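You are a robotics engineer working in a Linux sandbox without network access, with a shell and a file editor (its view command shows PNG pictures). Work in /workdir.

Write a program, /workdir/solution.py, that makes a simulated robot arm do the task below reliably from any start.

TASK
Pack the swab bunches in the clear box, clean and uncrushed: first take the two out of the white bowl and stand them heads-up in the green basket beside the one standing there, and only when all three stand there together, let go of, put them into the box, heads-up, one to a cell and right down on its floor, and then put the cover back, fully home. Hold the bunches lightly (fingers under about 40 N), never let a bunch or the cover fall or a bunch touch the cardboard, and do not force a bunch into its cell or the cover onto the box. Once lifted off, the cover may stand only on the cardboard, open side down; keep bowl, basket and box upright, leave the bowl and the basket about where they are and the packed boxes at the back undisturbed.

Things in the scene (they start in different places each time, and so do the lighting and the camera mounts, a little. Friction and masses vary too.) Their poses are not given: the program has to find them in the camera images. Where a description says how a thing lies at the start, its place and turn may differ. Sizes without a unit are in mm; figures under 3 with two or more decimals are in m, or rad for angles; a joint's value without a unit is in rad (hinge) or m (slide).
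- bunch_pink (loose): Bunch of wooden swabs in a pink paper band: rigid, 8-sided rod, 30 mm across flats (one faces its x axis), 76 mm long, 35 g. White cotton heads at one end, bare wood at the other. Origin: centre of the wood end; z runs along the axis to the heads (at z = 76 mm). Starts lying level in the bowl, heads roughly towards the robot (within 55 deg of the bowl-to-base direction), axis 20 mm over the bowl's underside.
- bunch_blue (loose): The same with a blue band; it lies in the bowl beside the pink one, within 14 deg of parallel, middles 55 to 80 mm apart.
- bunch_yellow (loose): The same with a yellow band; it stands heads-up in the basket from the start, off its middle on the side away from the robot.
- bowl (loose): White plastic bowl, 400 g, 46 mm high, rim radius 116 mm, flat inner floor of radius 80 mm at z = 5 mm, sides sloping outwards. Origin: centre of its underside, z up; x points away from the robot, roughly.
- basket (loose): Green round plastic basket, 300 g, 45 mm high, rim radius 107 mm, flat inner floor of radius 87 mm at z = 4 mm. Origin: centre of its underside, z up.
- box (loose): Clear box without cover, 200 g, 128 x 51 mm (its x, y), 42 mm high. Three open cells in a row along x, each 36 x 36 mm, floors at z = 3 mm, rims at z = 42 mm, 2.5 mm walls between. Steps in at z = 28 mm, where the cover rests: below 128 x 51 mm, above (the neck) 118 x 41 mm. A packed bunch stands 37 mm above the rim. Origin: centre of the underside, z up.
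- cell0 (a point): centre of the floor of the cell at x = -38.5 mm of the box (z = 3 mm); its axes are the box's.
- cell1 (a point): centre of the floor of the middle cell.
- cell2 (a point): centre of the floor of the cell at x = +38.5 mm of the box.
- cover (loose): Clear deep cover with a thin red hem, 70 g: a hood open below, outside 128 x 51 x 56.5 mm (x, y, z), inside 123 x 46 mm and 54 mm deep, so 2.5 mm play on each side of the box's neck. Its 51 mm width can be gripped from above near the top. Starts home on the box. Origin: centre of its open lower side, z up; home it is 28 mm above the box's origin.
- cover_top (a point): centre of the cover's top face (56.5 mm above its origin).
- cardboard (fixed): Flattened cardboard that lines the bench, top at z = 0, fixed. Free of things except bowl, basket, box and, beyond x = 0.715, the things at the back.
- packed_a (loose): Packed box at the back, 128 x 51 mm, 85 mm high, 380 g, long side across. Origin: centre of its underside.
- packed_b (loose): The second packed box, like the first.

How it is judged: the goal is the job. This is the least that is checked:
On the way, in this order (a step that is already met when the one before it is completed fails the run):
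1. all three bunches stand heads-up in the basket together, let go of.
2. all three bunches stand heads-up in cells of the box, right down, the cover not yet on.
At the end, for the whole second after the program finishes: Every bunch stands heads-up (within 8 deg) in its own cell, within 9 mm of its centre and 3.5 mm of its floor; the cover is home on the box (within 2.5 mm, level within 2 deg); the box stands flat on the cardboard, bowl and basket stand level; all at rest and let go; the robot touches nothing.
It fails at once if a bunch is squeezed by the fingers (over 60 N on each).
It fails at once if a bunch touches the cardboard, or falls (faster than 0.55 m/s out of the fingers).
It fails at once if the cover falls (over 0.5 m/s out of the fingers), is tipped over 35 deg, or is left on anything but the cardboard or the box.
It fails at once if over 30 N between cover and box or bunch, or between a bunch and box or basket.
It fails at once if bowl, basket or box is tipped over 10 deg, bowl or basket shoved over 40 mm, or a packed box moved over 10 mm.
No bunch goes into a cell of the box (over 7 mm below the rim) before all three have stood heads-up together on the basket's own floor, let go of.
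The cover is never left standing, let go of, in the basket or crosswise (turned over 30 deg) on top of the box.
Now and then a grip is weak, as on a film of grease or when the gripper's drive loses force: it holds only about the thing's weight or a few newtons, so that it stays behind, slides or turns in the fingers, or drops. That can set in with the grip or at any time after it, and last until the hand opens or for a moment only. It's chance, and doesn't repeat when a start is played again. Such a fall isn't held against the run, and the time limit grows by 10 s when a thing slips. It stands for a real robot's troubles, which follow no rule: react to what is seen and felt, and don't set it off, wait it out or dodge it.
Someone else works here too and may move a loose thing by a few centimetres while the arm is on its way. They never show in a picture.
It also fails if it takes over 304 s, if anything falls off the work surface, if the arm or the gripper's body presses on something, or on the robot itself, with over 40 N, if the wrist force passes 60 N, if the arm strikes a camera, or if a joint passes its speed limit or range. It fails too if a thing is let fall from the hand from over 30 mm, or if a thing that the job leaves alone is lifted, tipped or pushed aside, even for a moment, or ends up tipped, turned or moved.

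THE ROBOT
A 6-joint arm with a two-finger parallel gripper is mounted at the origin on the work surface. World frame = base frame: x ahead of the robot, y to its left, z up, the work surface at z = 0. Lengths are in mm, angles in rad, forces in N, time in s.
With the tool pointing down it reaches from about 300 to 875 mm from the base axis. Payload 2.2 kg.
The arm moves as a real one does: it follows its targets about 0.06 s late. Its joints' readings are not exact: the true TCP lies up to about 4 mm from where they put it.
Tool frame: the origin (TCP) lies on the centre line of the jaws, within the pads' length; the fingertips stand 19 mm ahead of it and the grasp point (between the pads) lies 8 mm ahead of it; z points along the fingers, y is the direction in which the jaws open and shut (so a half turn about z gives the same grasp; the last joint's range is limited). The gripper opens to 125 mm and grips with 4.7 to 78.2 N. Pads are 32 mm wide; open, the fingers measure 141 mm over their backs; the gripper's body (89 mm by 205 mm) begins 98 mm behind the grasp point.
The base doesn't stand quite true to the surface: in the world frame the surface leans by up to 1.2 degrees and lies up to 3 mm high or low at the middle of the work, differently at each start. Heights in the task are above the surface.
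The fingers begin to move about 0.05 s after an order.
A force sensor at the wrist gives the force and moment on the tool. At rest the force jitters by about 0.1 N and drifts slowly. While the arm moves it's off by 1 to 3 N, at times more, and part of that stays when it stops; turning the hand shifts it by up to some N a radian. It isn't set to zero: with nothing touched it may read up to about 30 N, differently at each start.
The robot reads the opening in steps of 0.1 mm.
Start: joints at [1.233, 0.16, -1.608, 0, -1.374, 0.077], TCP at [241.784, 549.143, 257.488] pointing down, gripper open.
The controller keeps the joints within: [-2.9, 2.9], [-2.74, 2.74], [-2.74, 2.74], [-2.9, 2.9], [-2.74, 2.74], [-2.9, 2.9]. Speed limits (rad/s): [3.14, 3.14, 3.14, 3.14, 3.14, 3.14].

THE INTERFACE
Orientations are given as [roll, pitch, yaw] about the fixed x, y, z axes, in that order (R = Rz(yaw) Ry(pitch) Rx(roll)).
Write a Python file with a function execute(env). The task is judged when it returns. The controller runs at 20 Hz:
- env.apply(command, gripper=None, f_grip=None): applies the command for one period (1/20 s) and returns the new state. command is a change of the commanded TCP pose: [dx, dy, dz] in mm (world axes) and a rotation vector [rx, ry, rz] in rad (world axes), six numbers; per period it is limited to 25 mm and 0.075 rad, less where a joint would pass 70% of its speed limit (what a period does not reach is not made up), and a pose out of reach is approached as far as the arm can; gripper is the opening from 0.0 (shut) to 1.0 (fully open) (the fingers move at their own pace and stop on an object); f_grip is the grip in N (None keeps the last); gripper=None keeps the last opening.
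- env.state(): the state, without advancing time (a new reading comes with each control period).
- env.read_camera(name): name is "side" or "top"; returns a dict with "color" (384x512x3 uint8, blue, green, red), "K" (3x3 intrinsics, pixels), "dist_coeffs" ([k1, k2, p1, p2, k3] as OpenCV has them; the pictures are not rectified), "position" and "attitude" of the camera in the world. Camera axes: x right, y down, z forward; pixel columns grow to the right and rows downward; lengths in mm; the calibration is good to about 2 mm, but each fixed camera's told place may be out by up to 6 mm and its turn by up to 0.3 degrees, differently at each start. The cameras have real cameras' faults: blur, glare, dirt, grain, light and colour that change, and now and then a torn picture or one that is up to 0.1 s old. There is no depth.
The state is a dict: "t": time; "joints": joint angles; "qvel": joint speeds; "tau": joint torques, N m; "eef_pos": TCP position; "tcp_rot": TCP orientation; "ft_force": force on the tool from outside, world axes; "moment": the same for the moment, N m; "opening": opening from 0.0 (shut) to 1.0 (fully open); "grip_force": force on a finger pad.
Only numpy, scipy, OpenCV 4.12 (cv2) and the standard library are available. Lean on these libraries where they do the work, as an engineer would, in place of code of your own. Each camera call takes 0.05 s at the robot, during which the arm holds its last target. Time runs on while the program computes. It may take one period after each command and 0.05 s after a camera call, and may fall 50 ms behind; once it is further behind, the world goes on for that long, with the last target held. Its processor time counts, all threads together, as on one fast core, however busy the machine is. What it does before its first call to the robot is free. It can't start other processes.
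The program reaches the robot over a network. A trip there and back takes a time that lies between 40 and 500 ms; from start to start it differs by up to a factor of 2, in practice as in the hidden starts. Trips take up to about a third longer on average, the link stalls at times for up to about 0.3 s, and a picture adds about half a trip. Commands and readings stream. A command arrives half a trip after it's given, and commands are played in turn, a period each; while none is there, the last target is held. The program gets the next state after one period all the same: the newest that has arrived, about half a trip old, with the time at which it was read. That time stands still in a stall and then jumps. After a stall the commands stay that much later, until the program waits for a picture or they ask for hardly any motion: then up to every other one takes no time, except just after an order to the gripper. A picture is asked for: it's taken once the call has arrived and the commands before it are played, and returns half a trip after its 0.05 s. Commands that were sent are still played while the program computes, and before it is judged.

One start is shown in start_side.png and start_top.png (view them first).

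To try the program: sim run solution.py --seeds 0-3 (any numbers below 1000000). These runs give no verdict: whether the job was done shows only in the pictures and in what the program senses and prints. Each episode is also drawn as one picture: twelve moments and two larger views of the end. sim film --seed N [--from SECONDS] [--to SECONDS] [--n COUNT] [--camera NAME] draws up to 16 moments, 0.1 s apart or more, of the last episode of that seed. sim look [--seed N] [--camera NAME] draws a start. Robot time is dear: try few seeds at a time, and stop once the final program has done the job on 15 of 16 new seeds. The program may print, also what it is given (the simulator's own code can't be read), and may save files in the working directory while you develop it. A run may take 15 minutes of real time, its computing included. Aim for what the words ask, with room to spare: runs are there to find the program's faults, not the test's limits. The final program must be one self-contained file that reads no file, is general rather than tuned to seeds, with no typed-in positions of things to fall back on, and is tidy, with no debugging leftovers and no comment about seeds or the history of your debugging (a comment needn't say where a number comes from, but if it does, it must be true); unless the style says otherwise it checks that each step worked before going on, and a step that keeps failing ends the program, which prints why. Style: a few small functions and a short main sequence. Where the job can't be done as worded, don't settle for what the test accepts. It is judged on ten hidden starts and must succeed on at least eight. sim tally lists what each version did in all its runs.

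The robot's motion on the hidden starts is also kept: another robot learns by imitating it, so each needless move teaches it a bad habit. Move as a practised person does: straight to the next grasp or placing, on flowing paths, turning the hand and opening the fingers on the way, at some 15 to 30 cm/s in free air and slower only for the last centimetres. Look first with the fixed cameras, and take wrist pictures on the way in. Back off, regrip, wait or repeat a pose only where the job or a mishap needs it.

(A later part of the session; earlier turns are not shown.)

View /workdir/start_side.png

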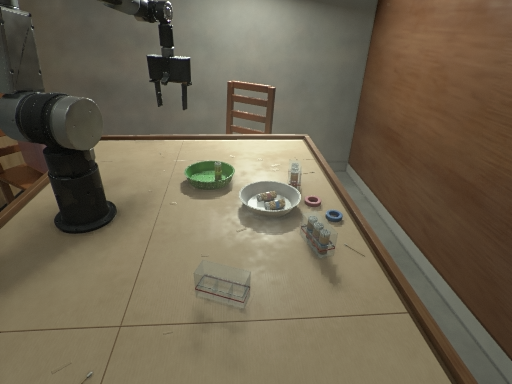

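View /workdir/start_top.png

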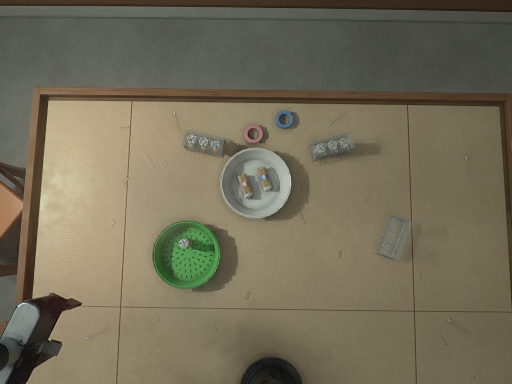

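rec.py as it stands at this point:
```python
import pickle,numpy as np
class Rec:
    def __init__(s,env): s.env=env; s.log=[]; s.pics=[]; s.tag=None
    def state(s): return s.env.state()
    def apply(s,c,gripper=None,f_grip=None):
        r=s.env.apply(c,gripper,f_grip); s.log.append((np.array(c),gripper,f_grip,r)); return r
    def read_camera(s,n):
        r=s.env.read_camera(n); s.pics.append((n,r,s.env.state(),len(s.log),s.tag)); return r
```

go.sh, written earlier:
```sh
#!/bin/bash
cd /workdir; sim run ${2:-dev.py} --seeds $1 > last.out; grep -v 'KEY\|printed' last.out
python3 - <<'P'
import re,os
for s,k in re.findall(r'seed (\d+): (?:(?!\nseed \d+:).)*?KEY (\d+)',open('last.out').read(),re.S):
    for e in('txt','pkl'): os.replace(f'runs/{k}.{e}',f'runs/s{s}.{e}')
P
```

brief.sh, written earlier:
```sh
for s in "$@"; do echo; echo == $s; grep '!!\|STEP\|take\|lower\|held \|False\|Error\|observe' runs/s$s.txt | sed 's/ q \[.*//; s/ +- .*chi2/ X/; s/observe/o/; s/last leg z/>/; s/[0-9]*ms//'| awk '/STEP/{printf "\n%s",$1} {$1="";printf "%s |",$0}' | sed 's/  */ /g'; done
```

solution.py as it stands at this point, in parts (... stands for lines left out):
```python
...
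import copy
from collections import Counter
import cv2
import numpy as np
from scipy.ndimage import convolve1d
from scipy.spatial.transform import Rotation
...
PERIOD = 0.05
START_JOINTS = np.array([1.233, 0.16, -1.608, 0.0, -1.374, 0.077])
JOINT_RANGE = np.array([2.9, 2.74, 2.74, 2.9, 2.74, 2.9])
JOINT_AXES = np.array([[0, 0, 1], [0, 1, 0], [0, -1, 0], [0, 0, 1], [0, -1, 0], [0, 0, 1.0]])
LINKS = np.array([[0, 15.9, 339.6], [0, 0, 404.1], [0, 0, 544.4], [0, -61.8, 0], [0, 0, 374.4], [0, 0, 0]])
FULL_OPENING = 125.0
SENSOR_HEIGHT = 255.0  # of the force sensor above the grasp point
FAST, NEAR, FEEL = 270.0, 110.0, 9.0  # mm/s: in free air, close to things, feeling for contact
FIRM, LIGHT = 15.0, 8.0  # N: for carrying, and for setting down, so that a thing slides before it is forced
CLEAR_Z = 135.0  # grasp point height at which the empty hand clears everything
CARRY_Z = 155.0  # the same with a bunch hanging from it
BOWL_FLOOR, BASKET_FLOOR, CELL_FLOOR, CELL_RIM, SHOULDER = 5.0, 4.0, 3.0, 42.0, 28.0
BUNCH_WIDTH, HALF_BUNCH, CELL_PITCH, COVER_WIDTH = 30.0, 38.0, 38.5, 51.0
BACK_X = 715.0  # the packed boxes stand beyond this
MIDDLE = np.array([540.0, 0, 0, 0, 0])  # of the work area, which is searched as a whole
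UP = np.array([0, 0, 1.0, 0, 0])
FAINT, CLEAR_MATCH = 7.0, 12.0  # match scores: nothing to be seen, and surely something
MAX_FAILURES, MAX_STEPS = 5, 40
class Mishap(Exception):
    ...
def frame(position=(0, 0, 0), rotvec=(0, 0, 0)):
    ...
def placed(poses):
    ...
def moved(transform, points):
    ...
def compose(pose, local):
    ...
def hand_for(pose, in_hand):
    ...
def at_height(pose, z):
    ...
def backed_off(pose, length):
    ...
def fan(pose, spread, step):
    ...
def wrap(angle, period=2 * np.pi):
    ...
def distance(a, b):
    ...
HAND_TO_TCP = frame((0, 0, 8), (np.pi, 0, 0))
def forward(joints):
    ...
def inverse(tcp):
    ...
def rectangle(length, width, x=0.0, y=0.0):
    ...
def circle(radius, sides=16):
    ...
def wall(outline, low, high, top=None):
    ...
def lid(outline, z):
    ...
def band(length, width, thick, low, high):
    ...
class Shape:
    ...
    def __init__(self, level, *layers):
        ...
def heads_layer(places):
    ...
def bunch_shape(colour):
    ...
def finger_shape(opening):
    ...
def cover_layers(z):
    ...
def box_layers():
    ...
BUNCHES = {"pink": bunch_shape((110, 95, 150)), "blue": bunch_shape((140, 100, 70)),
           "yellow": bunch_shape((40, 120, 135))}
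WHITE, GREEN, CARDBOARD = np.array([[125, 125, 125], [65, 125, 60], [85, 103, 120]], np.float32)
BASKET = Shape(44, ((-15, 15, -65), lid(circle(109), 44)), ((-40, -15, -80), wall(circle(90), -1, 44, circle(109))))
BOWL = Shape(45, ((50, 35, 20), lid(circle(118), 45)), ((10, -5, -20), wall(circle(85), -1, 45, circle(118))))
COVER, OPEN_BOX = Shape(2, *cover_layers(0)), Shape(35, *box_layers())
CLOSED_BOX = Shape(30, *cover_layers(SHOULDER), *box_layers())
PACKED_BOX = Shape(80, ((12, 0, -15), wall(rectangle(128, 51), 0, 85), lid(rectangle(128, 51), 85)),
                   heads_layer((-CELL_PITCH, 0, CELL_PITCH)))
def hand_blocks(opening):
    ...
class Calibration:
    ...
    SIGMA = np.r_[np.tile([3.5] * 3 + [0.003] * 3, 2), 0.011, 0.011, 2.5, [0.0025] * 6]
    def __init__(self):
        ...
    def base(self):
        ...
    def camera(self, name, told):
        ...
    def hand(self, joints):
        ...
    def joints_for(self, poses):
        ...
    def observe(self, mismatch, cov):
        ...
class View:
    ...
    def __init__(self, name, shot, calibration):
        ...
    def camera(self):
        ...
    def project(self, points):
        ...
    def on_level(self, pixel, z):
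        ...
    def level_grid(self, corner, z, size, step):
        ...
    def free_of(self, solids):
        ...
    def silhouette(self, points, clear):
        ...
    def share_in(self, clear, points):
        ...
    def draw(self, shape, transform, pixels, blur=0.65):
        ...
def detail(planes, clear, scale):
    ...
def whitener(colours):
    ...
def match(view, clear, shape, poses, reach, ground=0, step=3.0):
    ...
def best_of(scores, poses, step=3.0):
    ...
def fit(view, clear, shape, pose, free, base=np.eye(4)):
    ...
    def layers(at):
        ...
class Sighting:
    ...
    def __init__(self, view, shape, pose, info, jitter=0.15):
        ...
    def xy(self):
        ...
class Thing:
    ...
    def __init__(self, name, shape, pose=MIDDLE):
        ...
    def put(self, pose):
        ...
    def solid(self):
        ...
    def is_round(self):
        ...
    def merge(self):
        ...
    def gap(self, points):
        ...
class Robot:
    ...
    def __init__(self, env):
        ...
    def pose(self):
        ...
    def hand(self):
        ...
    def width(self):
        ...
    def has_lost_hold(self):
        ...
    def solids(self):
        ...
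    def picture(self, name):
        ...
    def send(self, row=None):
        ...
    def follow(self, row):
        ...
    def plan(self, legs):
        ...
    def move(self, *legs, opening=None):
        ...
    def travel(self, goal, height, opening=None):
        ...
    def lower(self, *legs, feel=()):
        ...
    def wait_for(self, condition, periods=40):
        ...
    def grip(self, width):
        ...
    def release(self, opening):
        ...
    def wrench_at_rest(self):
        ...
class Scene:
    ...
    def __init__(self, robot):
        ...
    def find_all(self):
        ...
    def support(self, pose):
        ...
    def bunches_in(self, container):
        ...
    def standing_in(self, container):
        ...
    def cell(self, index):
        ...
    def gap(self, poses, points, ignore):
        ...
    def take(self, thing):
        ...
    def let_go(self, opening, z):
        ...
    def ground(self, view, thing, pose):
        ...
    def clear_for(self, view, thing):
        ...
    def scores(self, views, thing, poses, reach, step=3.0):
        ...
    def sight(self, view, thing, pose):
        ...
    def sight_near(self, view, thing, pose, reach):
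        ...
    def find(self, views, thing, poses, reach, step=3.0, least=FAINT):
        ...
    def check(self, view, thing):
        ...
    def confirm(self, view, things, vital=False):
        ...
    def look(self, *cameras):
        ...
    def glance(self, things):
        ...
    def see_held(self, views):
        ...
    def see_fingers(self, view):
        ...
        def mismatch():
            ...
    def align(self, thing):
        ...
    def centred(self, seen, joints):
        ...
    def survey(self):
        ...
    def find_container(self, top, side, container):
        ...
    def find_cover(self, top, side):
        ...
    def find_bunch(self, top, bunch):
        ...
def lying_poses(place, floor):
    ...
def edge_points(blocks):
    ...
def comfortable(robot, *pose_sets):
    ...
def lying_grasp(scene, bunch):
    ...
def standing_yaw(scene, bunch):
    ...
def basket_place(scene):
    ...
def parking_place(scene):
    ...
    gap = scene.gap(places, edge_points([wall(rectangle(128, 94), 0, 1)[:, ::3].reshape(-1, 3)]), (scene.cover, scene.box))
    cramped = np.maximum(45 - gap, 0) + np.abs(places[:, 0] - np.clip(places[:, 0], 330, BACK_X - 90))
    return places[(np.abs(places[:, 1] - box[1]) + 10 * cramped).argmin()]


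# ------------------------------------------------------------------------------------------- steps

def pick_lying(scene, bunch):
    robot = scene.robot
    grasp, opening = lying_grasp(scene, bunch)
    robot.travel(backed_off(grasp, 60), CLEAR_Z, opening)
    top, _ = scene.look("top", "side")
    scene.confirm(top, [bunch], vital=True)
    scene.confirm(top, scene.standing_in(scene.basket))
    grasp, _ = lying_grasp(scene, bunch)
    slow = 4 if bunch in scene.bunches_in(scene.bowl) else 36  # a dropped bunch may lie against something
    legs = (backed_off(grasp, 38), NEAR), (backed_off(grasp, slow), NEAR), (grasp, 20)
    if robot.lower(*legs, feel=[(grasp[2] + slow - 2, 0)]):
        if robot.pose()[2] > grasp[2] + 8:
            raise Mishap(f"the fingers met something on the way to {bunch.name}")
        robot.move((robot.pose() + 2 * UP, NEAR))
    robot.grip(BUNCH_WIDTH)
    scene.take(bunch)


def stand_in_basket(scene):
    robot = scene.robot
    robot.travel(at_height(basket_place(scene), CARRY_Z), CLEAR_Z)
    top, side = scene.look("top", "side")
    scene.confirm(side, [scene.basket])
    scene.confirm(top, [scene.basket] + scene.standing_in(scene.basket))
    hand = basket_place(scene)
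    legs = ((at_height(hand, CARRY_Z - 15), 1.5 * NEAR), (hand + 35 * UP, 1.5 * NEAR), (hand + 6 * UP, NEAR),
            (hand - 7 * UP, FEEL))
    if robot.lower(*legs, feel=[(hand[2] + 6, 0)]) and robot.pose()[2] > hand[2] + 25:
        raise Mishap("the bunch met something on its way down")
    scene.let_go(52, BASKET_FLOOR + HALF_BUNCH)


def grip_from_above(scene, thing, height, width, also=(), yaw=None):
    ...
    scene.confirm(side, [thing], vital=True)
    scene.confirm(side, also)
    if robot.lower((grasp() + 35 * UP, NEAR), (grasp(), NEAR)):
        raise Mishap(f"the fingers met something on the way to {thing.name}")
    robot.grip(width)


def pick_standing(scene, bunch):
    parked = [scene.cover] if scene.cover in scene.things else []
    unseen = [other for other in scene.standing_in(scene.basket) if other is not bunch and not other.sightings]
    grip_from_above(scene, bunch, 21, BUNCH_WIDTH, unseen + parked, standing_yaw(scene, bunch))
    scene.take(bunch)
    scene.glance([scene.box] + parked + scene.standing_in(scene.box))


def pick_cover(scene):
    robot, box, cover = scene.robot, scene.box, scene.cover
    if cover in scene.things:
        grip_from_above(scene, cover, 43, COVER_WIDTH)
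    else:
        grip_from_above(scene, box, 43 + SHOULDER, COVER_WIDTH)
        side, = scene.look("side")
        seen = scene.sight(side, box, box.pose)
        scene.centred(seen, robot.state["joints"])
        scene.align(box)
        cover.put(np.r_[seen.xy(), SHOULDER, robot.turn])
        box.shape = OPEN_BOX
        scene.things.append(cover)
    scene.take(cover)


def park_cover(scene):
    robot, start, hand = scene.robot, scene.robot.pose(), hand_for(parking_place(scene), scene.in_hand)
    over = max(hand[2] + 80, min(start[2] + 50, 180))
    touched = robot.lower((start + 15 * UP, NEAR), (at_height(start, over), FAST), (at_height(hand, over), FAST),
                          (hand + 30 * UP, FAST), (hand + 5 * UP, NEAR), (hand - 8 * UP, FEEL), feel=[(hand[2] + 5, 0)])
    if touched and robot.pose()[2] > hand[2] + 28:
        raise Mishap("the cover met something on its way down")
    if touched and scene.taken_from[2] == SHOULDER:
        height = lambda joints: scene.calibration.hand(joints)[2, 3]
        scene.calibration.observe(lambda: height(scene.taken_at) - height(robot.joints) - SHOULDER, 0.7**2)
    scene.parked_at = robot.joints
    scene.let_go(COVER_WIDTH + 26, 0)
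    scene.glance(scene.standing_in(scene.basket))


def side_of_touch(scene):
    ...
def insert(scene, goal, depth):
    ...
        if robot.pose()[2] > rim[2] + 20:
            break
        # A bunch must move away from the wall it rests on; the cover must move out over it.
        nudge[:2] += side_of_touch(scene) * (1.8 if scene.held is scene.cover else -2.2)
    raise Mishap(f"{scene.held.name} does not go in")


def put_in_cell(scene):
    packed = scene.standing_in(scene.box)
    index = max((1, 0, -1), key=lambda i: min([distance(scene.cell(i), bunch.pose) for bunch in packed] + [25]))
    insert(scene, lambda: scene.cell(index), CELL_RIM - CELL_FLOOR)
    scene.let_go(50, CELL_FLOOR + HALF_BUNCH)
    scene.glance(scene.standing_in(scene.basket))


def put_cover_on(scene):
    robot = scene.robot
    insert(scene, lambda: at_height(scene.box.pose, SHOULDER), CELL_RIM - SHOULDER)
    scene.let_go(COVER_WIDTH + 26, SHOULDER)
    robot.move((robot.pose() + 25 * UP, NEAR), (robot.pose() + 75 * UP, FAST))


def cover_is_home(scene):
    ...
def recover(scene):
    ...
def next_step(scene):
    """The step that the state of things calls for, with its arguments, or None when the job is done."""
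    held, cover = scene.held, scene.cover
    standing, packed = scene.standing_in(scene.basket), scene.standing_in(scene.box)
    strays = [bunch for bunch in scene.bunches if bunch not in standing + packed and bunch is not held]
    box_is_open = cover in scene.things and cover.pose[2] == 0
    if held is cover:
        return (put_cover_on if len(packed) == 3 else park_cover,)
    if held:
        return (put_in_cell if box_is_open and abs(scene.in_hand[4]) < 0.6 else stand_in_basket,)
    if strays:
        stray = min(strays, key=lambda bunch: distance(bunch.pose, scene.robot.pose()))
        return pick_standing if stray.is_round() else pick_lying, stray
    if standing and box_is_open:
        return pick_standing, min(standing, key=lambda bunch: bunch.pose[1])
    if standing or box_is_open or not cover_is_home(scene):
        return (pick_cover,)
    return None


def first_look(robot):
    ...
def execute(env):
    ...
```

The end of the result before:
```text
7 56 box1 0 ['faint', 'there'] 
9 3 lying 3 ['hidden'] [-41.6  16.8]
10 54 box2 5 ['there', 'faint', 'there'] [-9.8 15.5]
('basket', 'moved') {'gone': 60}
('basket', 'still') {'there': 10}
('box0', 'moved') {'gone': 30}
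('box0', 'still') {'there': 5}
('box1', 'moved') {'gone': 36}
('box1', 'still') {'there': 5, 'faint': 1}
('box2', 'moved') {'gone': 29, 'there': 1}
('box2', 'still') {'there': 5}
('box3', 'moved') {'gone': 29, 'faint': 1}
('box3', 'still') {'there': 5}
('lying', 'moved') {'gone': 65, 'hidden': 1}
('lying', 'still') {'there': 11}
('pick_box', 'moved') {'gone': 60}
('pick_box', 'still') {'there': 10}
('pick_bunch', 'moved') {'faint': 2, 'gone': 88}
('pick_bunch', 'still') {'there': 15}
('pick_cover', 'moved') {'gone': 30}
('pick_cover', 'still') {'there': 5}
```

```bash
cd /workdir; cat > dev2.py <<'E'
import sys,json; sys.path.insert(0,'/workdir')
import pickle,numpy as np,dev,solution as S
from rec import Rec
ORIG={k:getattr(S,k) for k in('insert','stand_in_basket','put_in_cell','park_cover','put_cover_on','pick_lying','pick_standing','pick_cover')}
class Inj:
    def __init__(s,env): s.env=env;s.count=None;s.open=0;s.plan=None
    def state(s): return s.env.state()
    def read_camera(s,n):
        r=s.env.read_camera(n)
        if s.plan is None: s.plan=json.load(open('/workdir/inject.json')).get(str(int(r['position'][2]*1000)),{});print(s.plan)
        return r
    def apply(s,c,g=None,f=None):
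        if s.count is not None:
            s.count-=1
            if s.count==0: s.open=3;s.w=s.env.state()['opening']+.03;s.count=None
        if s.open: s.open-=1;g=s.w
        return s.env.apply(c,g,f)
def execute(env):
    inj=Inj(env);n={}
    def hook(name):
        def g(scene,*a):
            n[name]=n.get(name,0)+1;what=inj.plan.get(f'{name}{n[name]}')
            if what and what[0]=='drop': inj.count=what[1]
            if what and what[0]=='off':
                goal=a[0];a=(lambda:S.compose(goal(),[what[1],what[2],0,0,0]),a[1])
            if what and what[0]=='shift':
                th=a[0] if what[1]=='arg' else getattr(scene,what[1]);d=np.array([what[2],what[3],0,0,0.])
                for x in [th]+scene.bunches_in(th): x.merge();x.put(x.pose+d)
            return ORIG[name](scene,*a)
        g.__name__=name;setattr(S,name,g)
    for k in ORIG: hook(k)
    dev.execute(inj)
E
cat > mkinj.py <<'E'
import json,pickle
def mk(P): json.dump({str(int(pickle.load(open(f'/workdir/data/s{s}.pkl','rb'))['top'][0]['position'][2]*1000)):p for s,p in P.items()},open('/workdir/inject.json','w'))
E
python3 - <<'E'
from mkinj import mk
mk({11:dict(insert1=['off',4.5,0],insert2=['off',0,4.5],insert3=['off',-4,-4],insert4=['off',0,4]),
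12:dict(stand_in_basket1=['drop',30],put_in_cell2=['drop',38],insert5=['off',4,0]),
13:dict(stand_in_basket2=['drop',75],park_cover1=['drop',22],put_cover_on1=['drop',42]),
14:dict(pick_lying1=['shift','bowl',20,25],stand_in_basket2=['shift','basket',-25,20],pick_cover1=['shift','box',10,-30],pick_standing2=['shift','arg',0,25],put_in_cell3=['shift','box',30,10],pick_cover3=['shift','cover',-20,20])})
E
./go.sh 11-14 dev2.py; sed -i 's/\\|observe//; s/False\\|/gone\\|faint\\|find \\|/' brief.sh; bash brief.sh 11 12 13 14 | sed 's/^ find.*//'
```

```text
seed 11: ran (90.27 s, 1.53 s of it while the program computed)
  peaks (forces smoothed over 0.04 s; joint_speed as a share of its limit): {'wrist_N': 11.75, 'joint_speed': 0.45}
    {'insert1': ['off', 4.5, 0], 'insert2': ['off', 0, 4.5], 'insert3': ['off', -4, -4], 'insert4': ['off', 0, 4]}
    52 s, put_in_cell: it slipped out of the fingers
    Done: the bunches are packed and the cover is home.
seed 12: ran (114.79 s, 1.98 s of it while the program computed)
  peaks (forces smoothed over 0.04 s; joint_speed as a share of its limit): {'wrist_N': 14.87, 'joint_speed': 0.45}
    {'stand_in_basket1': ['drop', 30], 'put_in_cell2': ['drop', 38], 'insert5': ['off', 4, 0]}
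    8 s, stand_in_basket: it slipped out of the fingers
    62 s, put_in_cell: it slipped out of the fingers
    Done: the bunches are packed and the cover is home.
seed 13: stopped at 45.68 s: the force at the wrist passed 60 N (45.68 s, 1.46 s of it while the program computed)
  peaks (forces smoothed over 0.04 s; joint_speed as a share of its limit): {'wrist_N': 64.28, 'joint_speed': 0.45}
    {'stand_in_basket2': ['drop', 75], 'park_cover1': ['drop', 22], 'put_cover_on1': ['drop', 42]}
    21 s, stand_in_basket: it slipped out of the fingers
seed 14: ran (34.11 s, 2.65 s of it while the program computed)
  peaks (forces smoothed over 0.04 s; joint_speed as a share of its limit): {'wrist_N': 5.84, 'joint_speed': 0.44}
    {'pick_lying1': ['shift', 'bowl', 20, 25], 'stand_in_basket2': ['shift', 'basket', -25, 20], 'pick_cover1': ['shift', 'box', 10, -30], 'pick_standing2': ['shift', 'arg', 0, 25], 'put_in_cell3': ['shift', 'box', 30, 10], 'pick_cover3': ['shift', 'cover', -20, 20]}
    4 s, pick_lying: pink is not where it was
    25 s, stand_in_basket: basket is not where it was
    27 s, recover: pink is not to be seen
    28 s, recover: pink is not to be seen
    30 s, recover: pink is not to be seen
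    31 s, recover: pink is not to be seen
    33 s, recover: pink is not to be seen
    Stopped: recover keeps failing.
seed 11 drawn, picture: /workdir/pics/film_36_11.png
seed 12 drawn, picture: /workdir/pics/film_36_12.png
seed 13 drawn, picture: /workdir/pics/film_36_13.png
seed 14 drawn, picture: /workdir/pics/film_36_14.png
4 run

== 11

0.8 STEP pick_lying ['pink'] | lower False [453.88 395.46 27. -7.29 -33. ] > 27.0 | take pink [ 8.77 0. -14.04 0. -57. ] w 29.9 |
5.0 STEP stand_in_basket [] | held [ 8.77 0. -14.04 0. -57. ] | lower True [545.47 74.16 57.92 -34.77 57. ] > 50.0 |
10.1 STEP pick_lying ['blue'] | lower False [439.35 329.08 27. -7.63 -33. ] > 27.0 | take blue [ 8.77 0. -14.04 0. -57. ] w 29.9 |
14.8 STEP stand_in_basket [] | held [ 8.77 0. -14.04 0. -57. ] | lower True [543.51 152.35 58.68 56.95 57. ] > 50.0 |
20.8 STEP pick_cover [] | lower False [ 400.94 -329.03 71. -25.31 0. ] > 71.0 | take cover [ -0.93 0. -43.24 0. 0. ] w 50.9 |
25.7 STEP park_cover [] | lower True [ 567.53 -328.44 44.55 -25.31 0. ] > 35.2 |
28.7 STEP pick_standing ['pink'] | lower False [540.78 80.7 63. -34.77 0. ] > 63.0 | take pink [ 0. 0. -21. 0. -0.] w 29.9 |
33.1 STEP put_in_cell [] | held [ -0.86 0. -20.48 0. -1.91] | lower True [ 442.44 -347.07 102.37 -25.3 1.91] > 55.4 | !! side_of_touch [ 0.68 -0.74] | lower True [ 440.9 -345.4 102.15 -25.3 1.91] > 55.4 | !! side_of_touch [-0.28 -0.96] | lower True [ 440.68 -342.79 63.31 -25.3 1.91] > 55.4 |
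46.5 STEP pick_standing ['yellow'] | lower False [611.43 129.08 63. -25.36 0. ] > 63.0 | take yellow [ 0. 0. -21. 0. 0.] w 31.7 |
51.2 STEP put_in_cell [] | !! 52 s, put_in_cell: it slipped out of the fingers |
52.4 STEP pick_standing ['yellow'] | lower False [609.5 130. 63. -25.36 0. ] > 63.0 | take yellow [ 0. 0. -21. 0. 0.] w 29.9 |
55.0 STEP put_in_cell [] | held [ -0.82 0. -20.21 0. -1.5 ] | lower True [ 398.35 -330.27 101.43 -25.15 1.5 ] > 55.2 | !! side_of_touch [-0.69 -0.72] | lower True [ 398.91 -327.93 62.89 -25.15 1.5 ] > 55.2 |
65.1 STEP pick_standing ['blue'] | lower False [539.99 145.48 63. -33.06 0. ] > 63.0 | take blue [ -0. 0. -21. 0. -0.] w 29.9 |
69.8 STEP put_in_cell [] | held [ -0.65 0. -21.34 0. -0.91] | lower True [ 369.67 -307.95 101.66 -25.14 0.91] > 56.3 | !! side_of_touch [0.66 0.75] | lower True [ 368.13 -309.45 62.74 -25.14 0.91] > 56.3 |
79.6 STEP pick_cover [] | lower False [ 566.07 -328.17 43. -25.34 0. ] > 43.0 | take cover [ -0. 0. -43. 0. 0.] w 50.9 |
83.1 STEP put_cover_on [] | held [ 0.4 0. -41.42 0. -0.19] | lower True [ 401.17 -327.02 70.68 -25.1 0.19] > 63.4 |
88.8 STEP None None | !! Done: the bunches are packed and the cover is home. |
== 12

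0.9 STEP pick_lying ['pink'] | lower False [500.31 49.97 27. -15.16 -30. ] > 27.0 | take pink [ 9.49 0. -13.56 0. -60. ] w 29.9 |
5.9 STEP stand_in_basket [] | !! 8 s, stand_in_basket: it slipped out of the fingers | find pink [487.32 191.12 15. -0.77 -1.57] [12.3, 10.4, 22.9, 31.9] |
10.8 STEP pick_lying ['pink'] | lower False [475.38 201.42 22. -44.02 -33. ] > 22.0 | take pink [ 8.77 0. -14.04 0. -57. ] w 29.9 |
18.2 STEP stand_in_basket [] | held [ 8.77 0. -14.04 0. -57. ] | lower True [552.19 264.01 59.05 -41.27 57. ] > 50.0 |
23.5 STEP pick_lying ['blue'] | lower False [481.83 -17.93 27. -10.3 -24. ] > 27.0 | take blue [ 10.86 0. -12.5 0. -66. ] w 29.9 |
28.1 STEP stand_in_basket [] | held [ 10.86 0. -12.5 0. -66. ] | lower True [587.93 353.01 64.82 153.63 66. ] > 50.0 |
34.4 STEP pick_cover [] | lower False [ 661.56 -128.44 71. -11.15 0. ] > 71.0 | take cover [ 0.25 0. -42.77 0. 0. ] w 50.9 |
40.1 STEP park_cover [] | lower True [ 497.12 -208.34 41.57 -11.15 0. ] > 34.8 |
43.7 STEP pick_standing ['pink'] | lower False [549.47 267.05 63. 3.73 0. ] > 63.0 | take pink [ -0. 0. -21. 0. -0.] w 29.9 |
48.6 STEP put_in_cell [] | held [ -0.92 0. -19.92 0. -0.37] | lower True [ 701.53 -136.13 61.65 -11.06 0.37] > 54.9 |
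55.3 STEP pick_standing ['yellow'] | lower False [626.12 294.23 63. -10.86 0. ] > 63.0 | take yellow [ -0. 0. -21. 0. 0.] w 31.6 |
59.9 STEP put_in_cell [] | !! 62 s, put_in_cell: it slipped out of the fingers | find yellow [714.88 -45.36 15. 2.76 -1.57] [21.4, 8.9, 20.8, 29.8] |
65.5 STEP pick_lying ['yellow'] | lower False [729.16 -51.07 22. -22.09 24. ] > 22.0 | take yellow [-10.86 0. -12.5 0. 66. ] w 29.9 |
74.4 STEP stand_in_basket [] | held [-10.86 0. -12.5 0. 66. ] | lower True [543.77 275.56 57.02 -52.63 -66. ] > 50.0 |
80.8 STEP pick_standing ['yellow'] | lower False [548.28 271.83 63. -7.62 0. ] > 63.0 | take yellow [ 0. 0. -21. 0. 0.] w 29.9 |
85.2 STEP put_in_cell [] | held [ -1.48 0. -20.11 0. -1.63] | lower True [ 665.25 -128.56 62.22 -11.1 1.63] > 55.1 |
91.9 STEP pick_standing ['blue'] | lower False [592.62 349.81 63. -26.39 0. ] > 63.0 | take blue [ -0. 0. -21. 0. 0.] w 29.9 |
96.7 STEP put_in_cell [] | held [ -1.23 0. -20.52 0. -0.71] | lower True [ 627.14 -120.9 62.03 -11.08 0.71] > 55.5 |
103.6 STEP pick_cover [] | lower False [ 497.73 -207.79 43. -11.27 0. ] > 43.0 | take cover [ -0. 0. -43. 0. 0.] w 50.9 |
107.0 STEP put_cover_on [] | held [ -0.63 0. -42.93 0. -0.06] | lower True [ 667.02 -128.79 73.18 -11.05 0.06] > 64.9 |
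113.3 STEP None None | !! Done: the bunches are packed and the cover is home. |
== 13

== 14

0.9 STEP pick_lying ['pink'] | check top pink gone [526.75 142.23 20. 26.91 -90.01] [6.3] | !! 4 s, pick_lying: pink is not where it was | check top bowl gone [533.93 108.88 0. 0. 0. ] [-0.9] | find bowl [514.56 81.35 0. 0. 0. ] [48.9, 78.8, 63.6, 37.9] |
6.5 STEP pick_lying ['pink'] | lower False [493.99 107.92 27. 27.22 -33. ] > 27.0 | take pink [ 8.77 0. -14.04 0. -57. ] w 29.9 |
10.1 STEP stand_in_basket [] | held [ 8.77 0. -14.04 0. -57. ] | lower True [422.8 375.64 60.14 128.77 57. ] > 50.0 |
15.8 STEP pick_lying ['blue'] | lower False [521.87 51.8 27. 21.13 -33. ] > 27.0 | take blue [ 8.77 0. -14.04 0. -57. ] w 29.9 |
21.4 STEP stand_in_basket [] | held [ 8.58 0. -20.28 0. -58.64] | check side basket gone [447.77 377.16 0. 0. 0. ] [1.9] | !! 25 s, stand_in_basket: basket is not where it was | held [ 8.58 0. -20.28 0. -58.64] | find basket [472.2 356.82 0. 0. 0. ] [13.1, 40.4, 16.3, 45.9] | !! 27 s, recover: pink is not to be seen | held [ 8.58 0. -20.28 0. -58.64] | find basket [472.32 356.74 0. 0. 0. ] [13.1, 49.4, 16.4, 52.6] | !! 28 s, recover: pink is not to be seen | held [ 8.58 0. -20.28 0. -58.64] | find basket [472.36 356.74 0. 0. 0. ] [13.0, 49.6, 16.2, 52.7] | !! 30 s, recover: pink is not to be seen | held [ 8.58 0. -20.28 0. -58.64] | find basket [472.47 356.73 0. 0. 0. ] [12.8, 49.7, 16.2, 52.9] | !! 31 s, recover: pink is not to be seen | held [ 8.58 0. -20.28 0. -58.64] | find basket [472.44 356.7 0. 0. 0. ] [13.1, 49.4, 16.4, 52.8] | !! 33 s, recover: pink is not to be seen | !! Stopped: recover keeps failing. |
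grep: runs/s13.txt: No such file or directory
```

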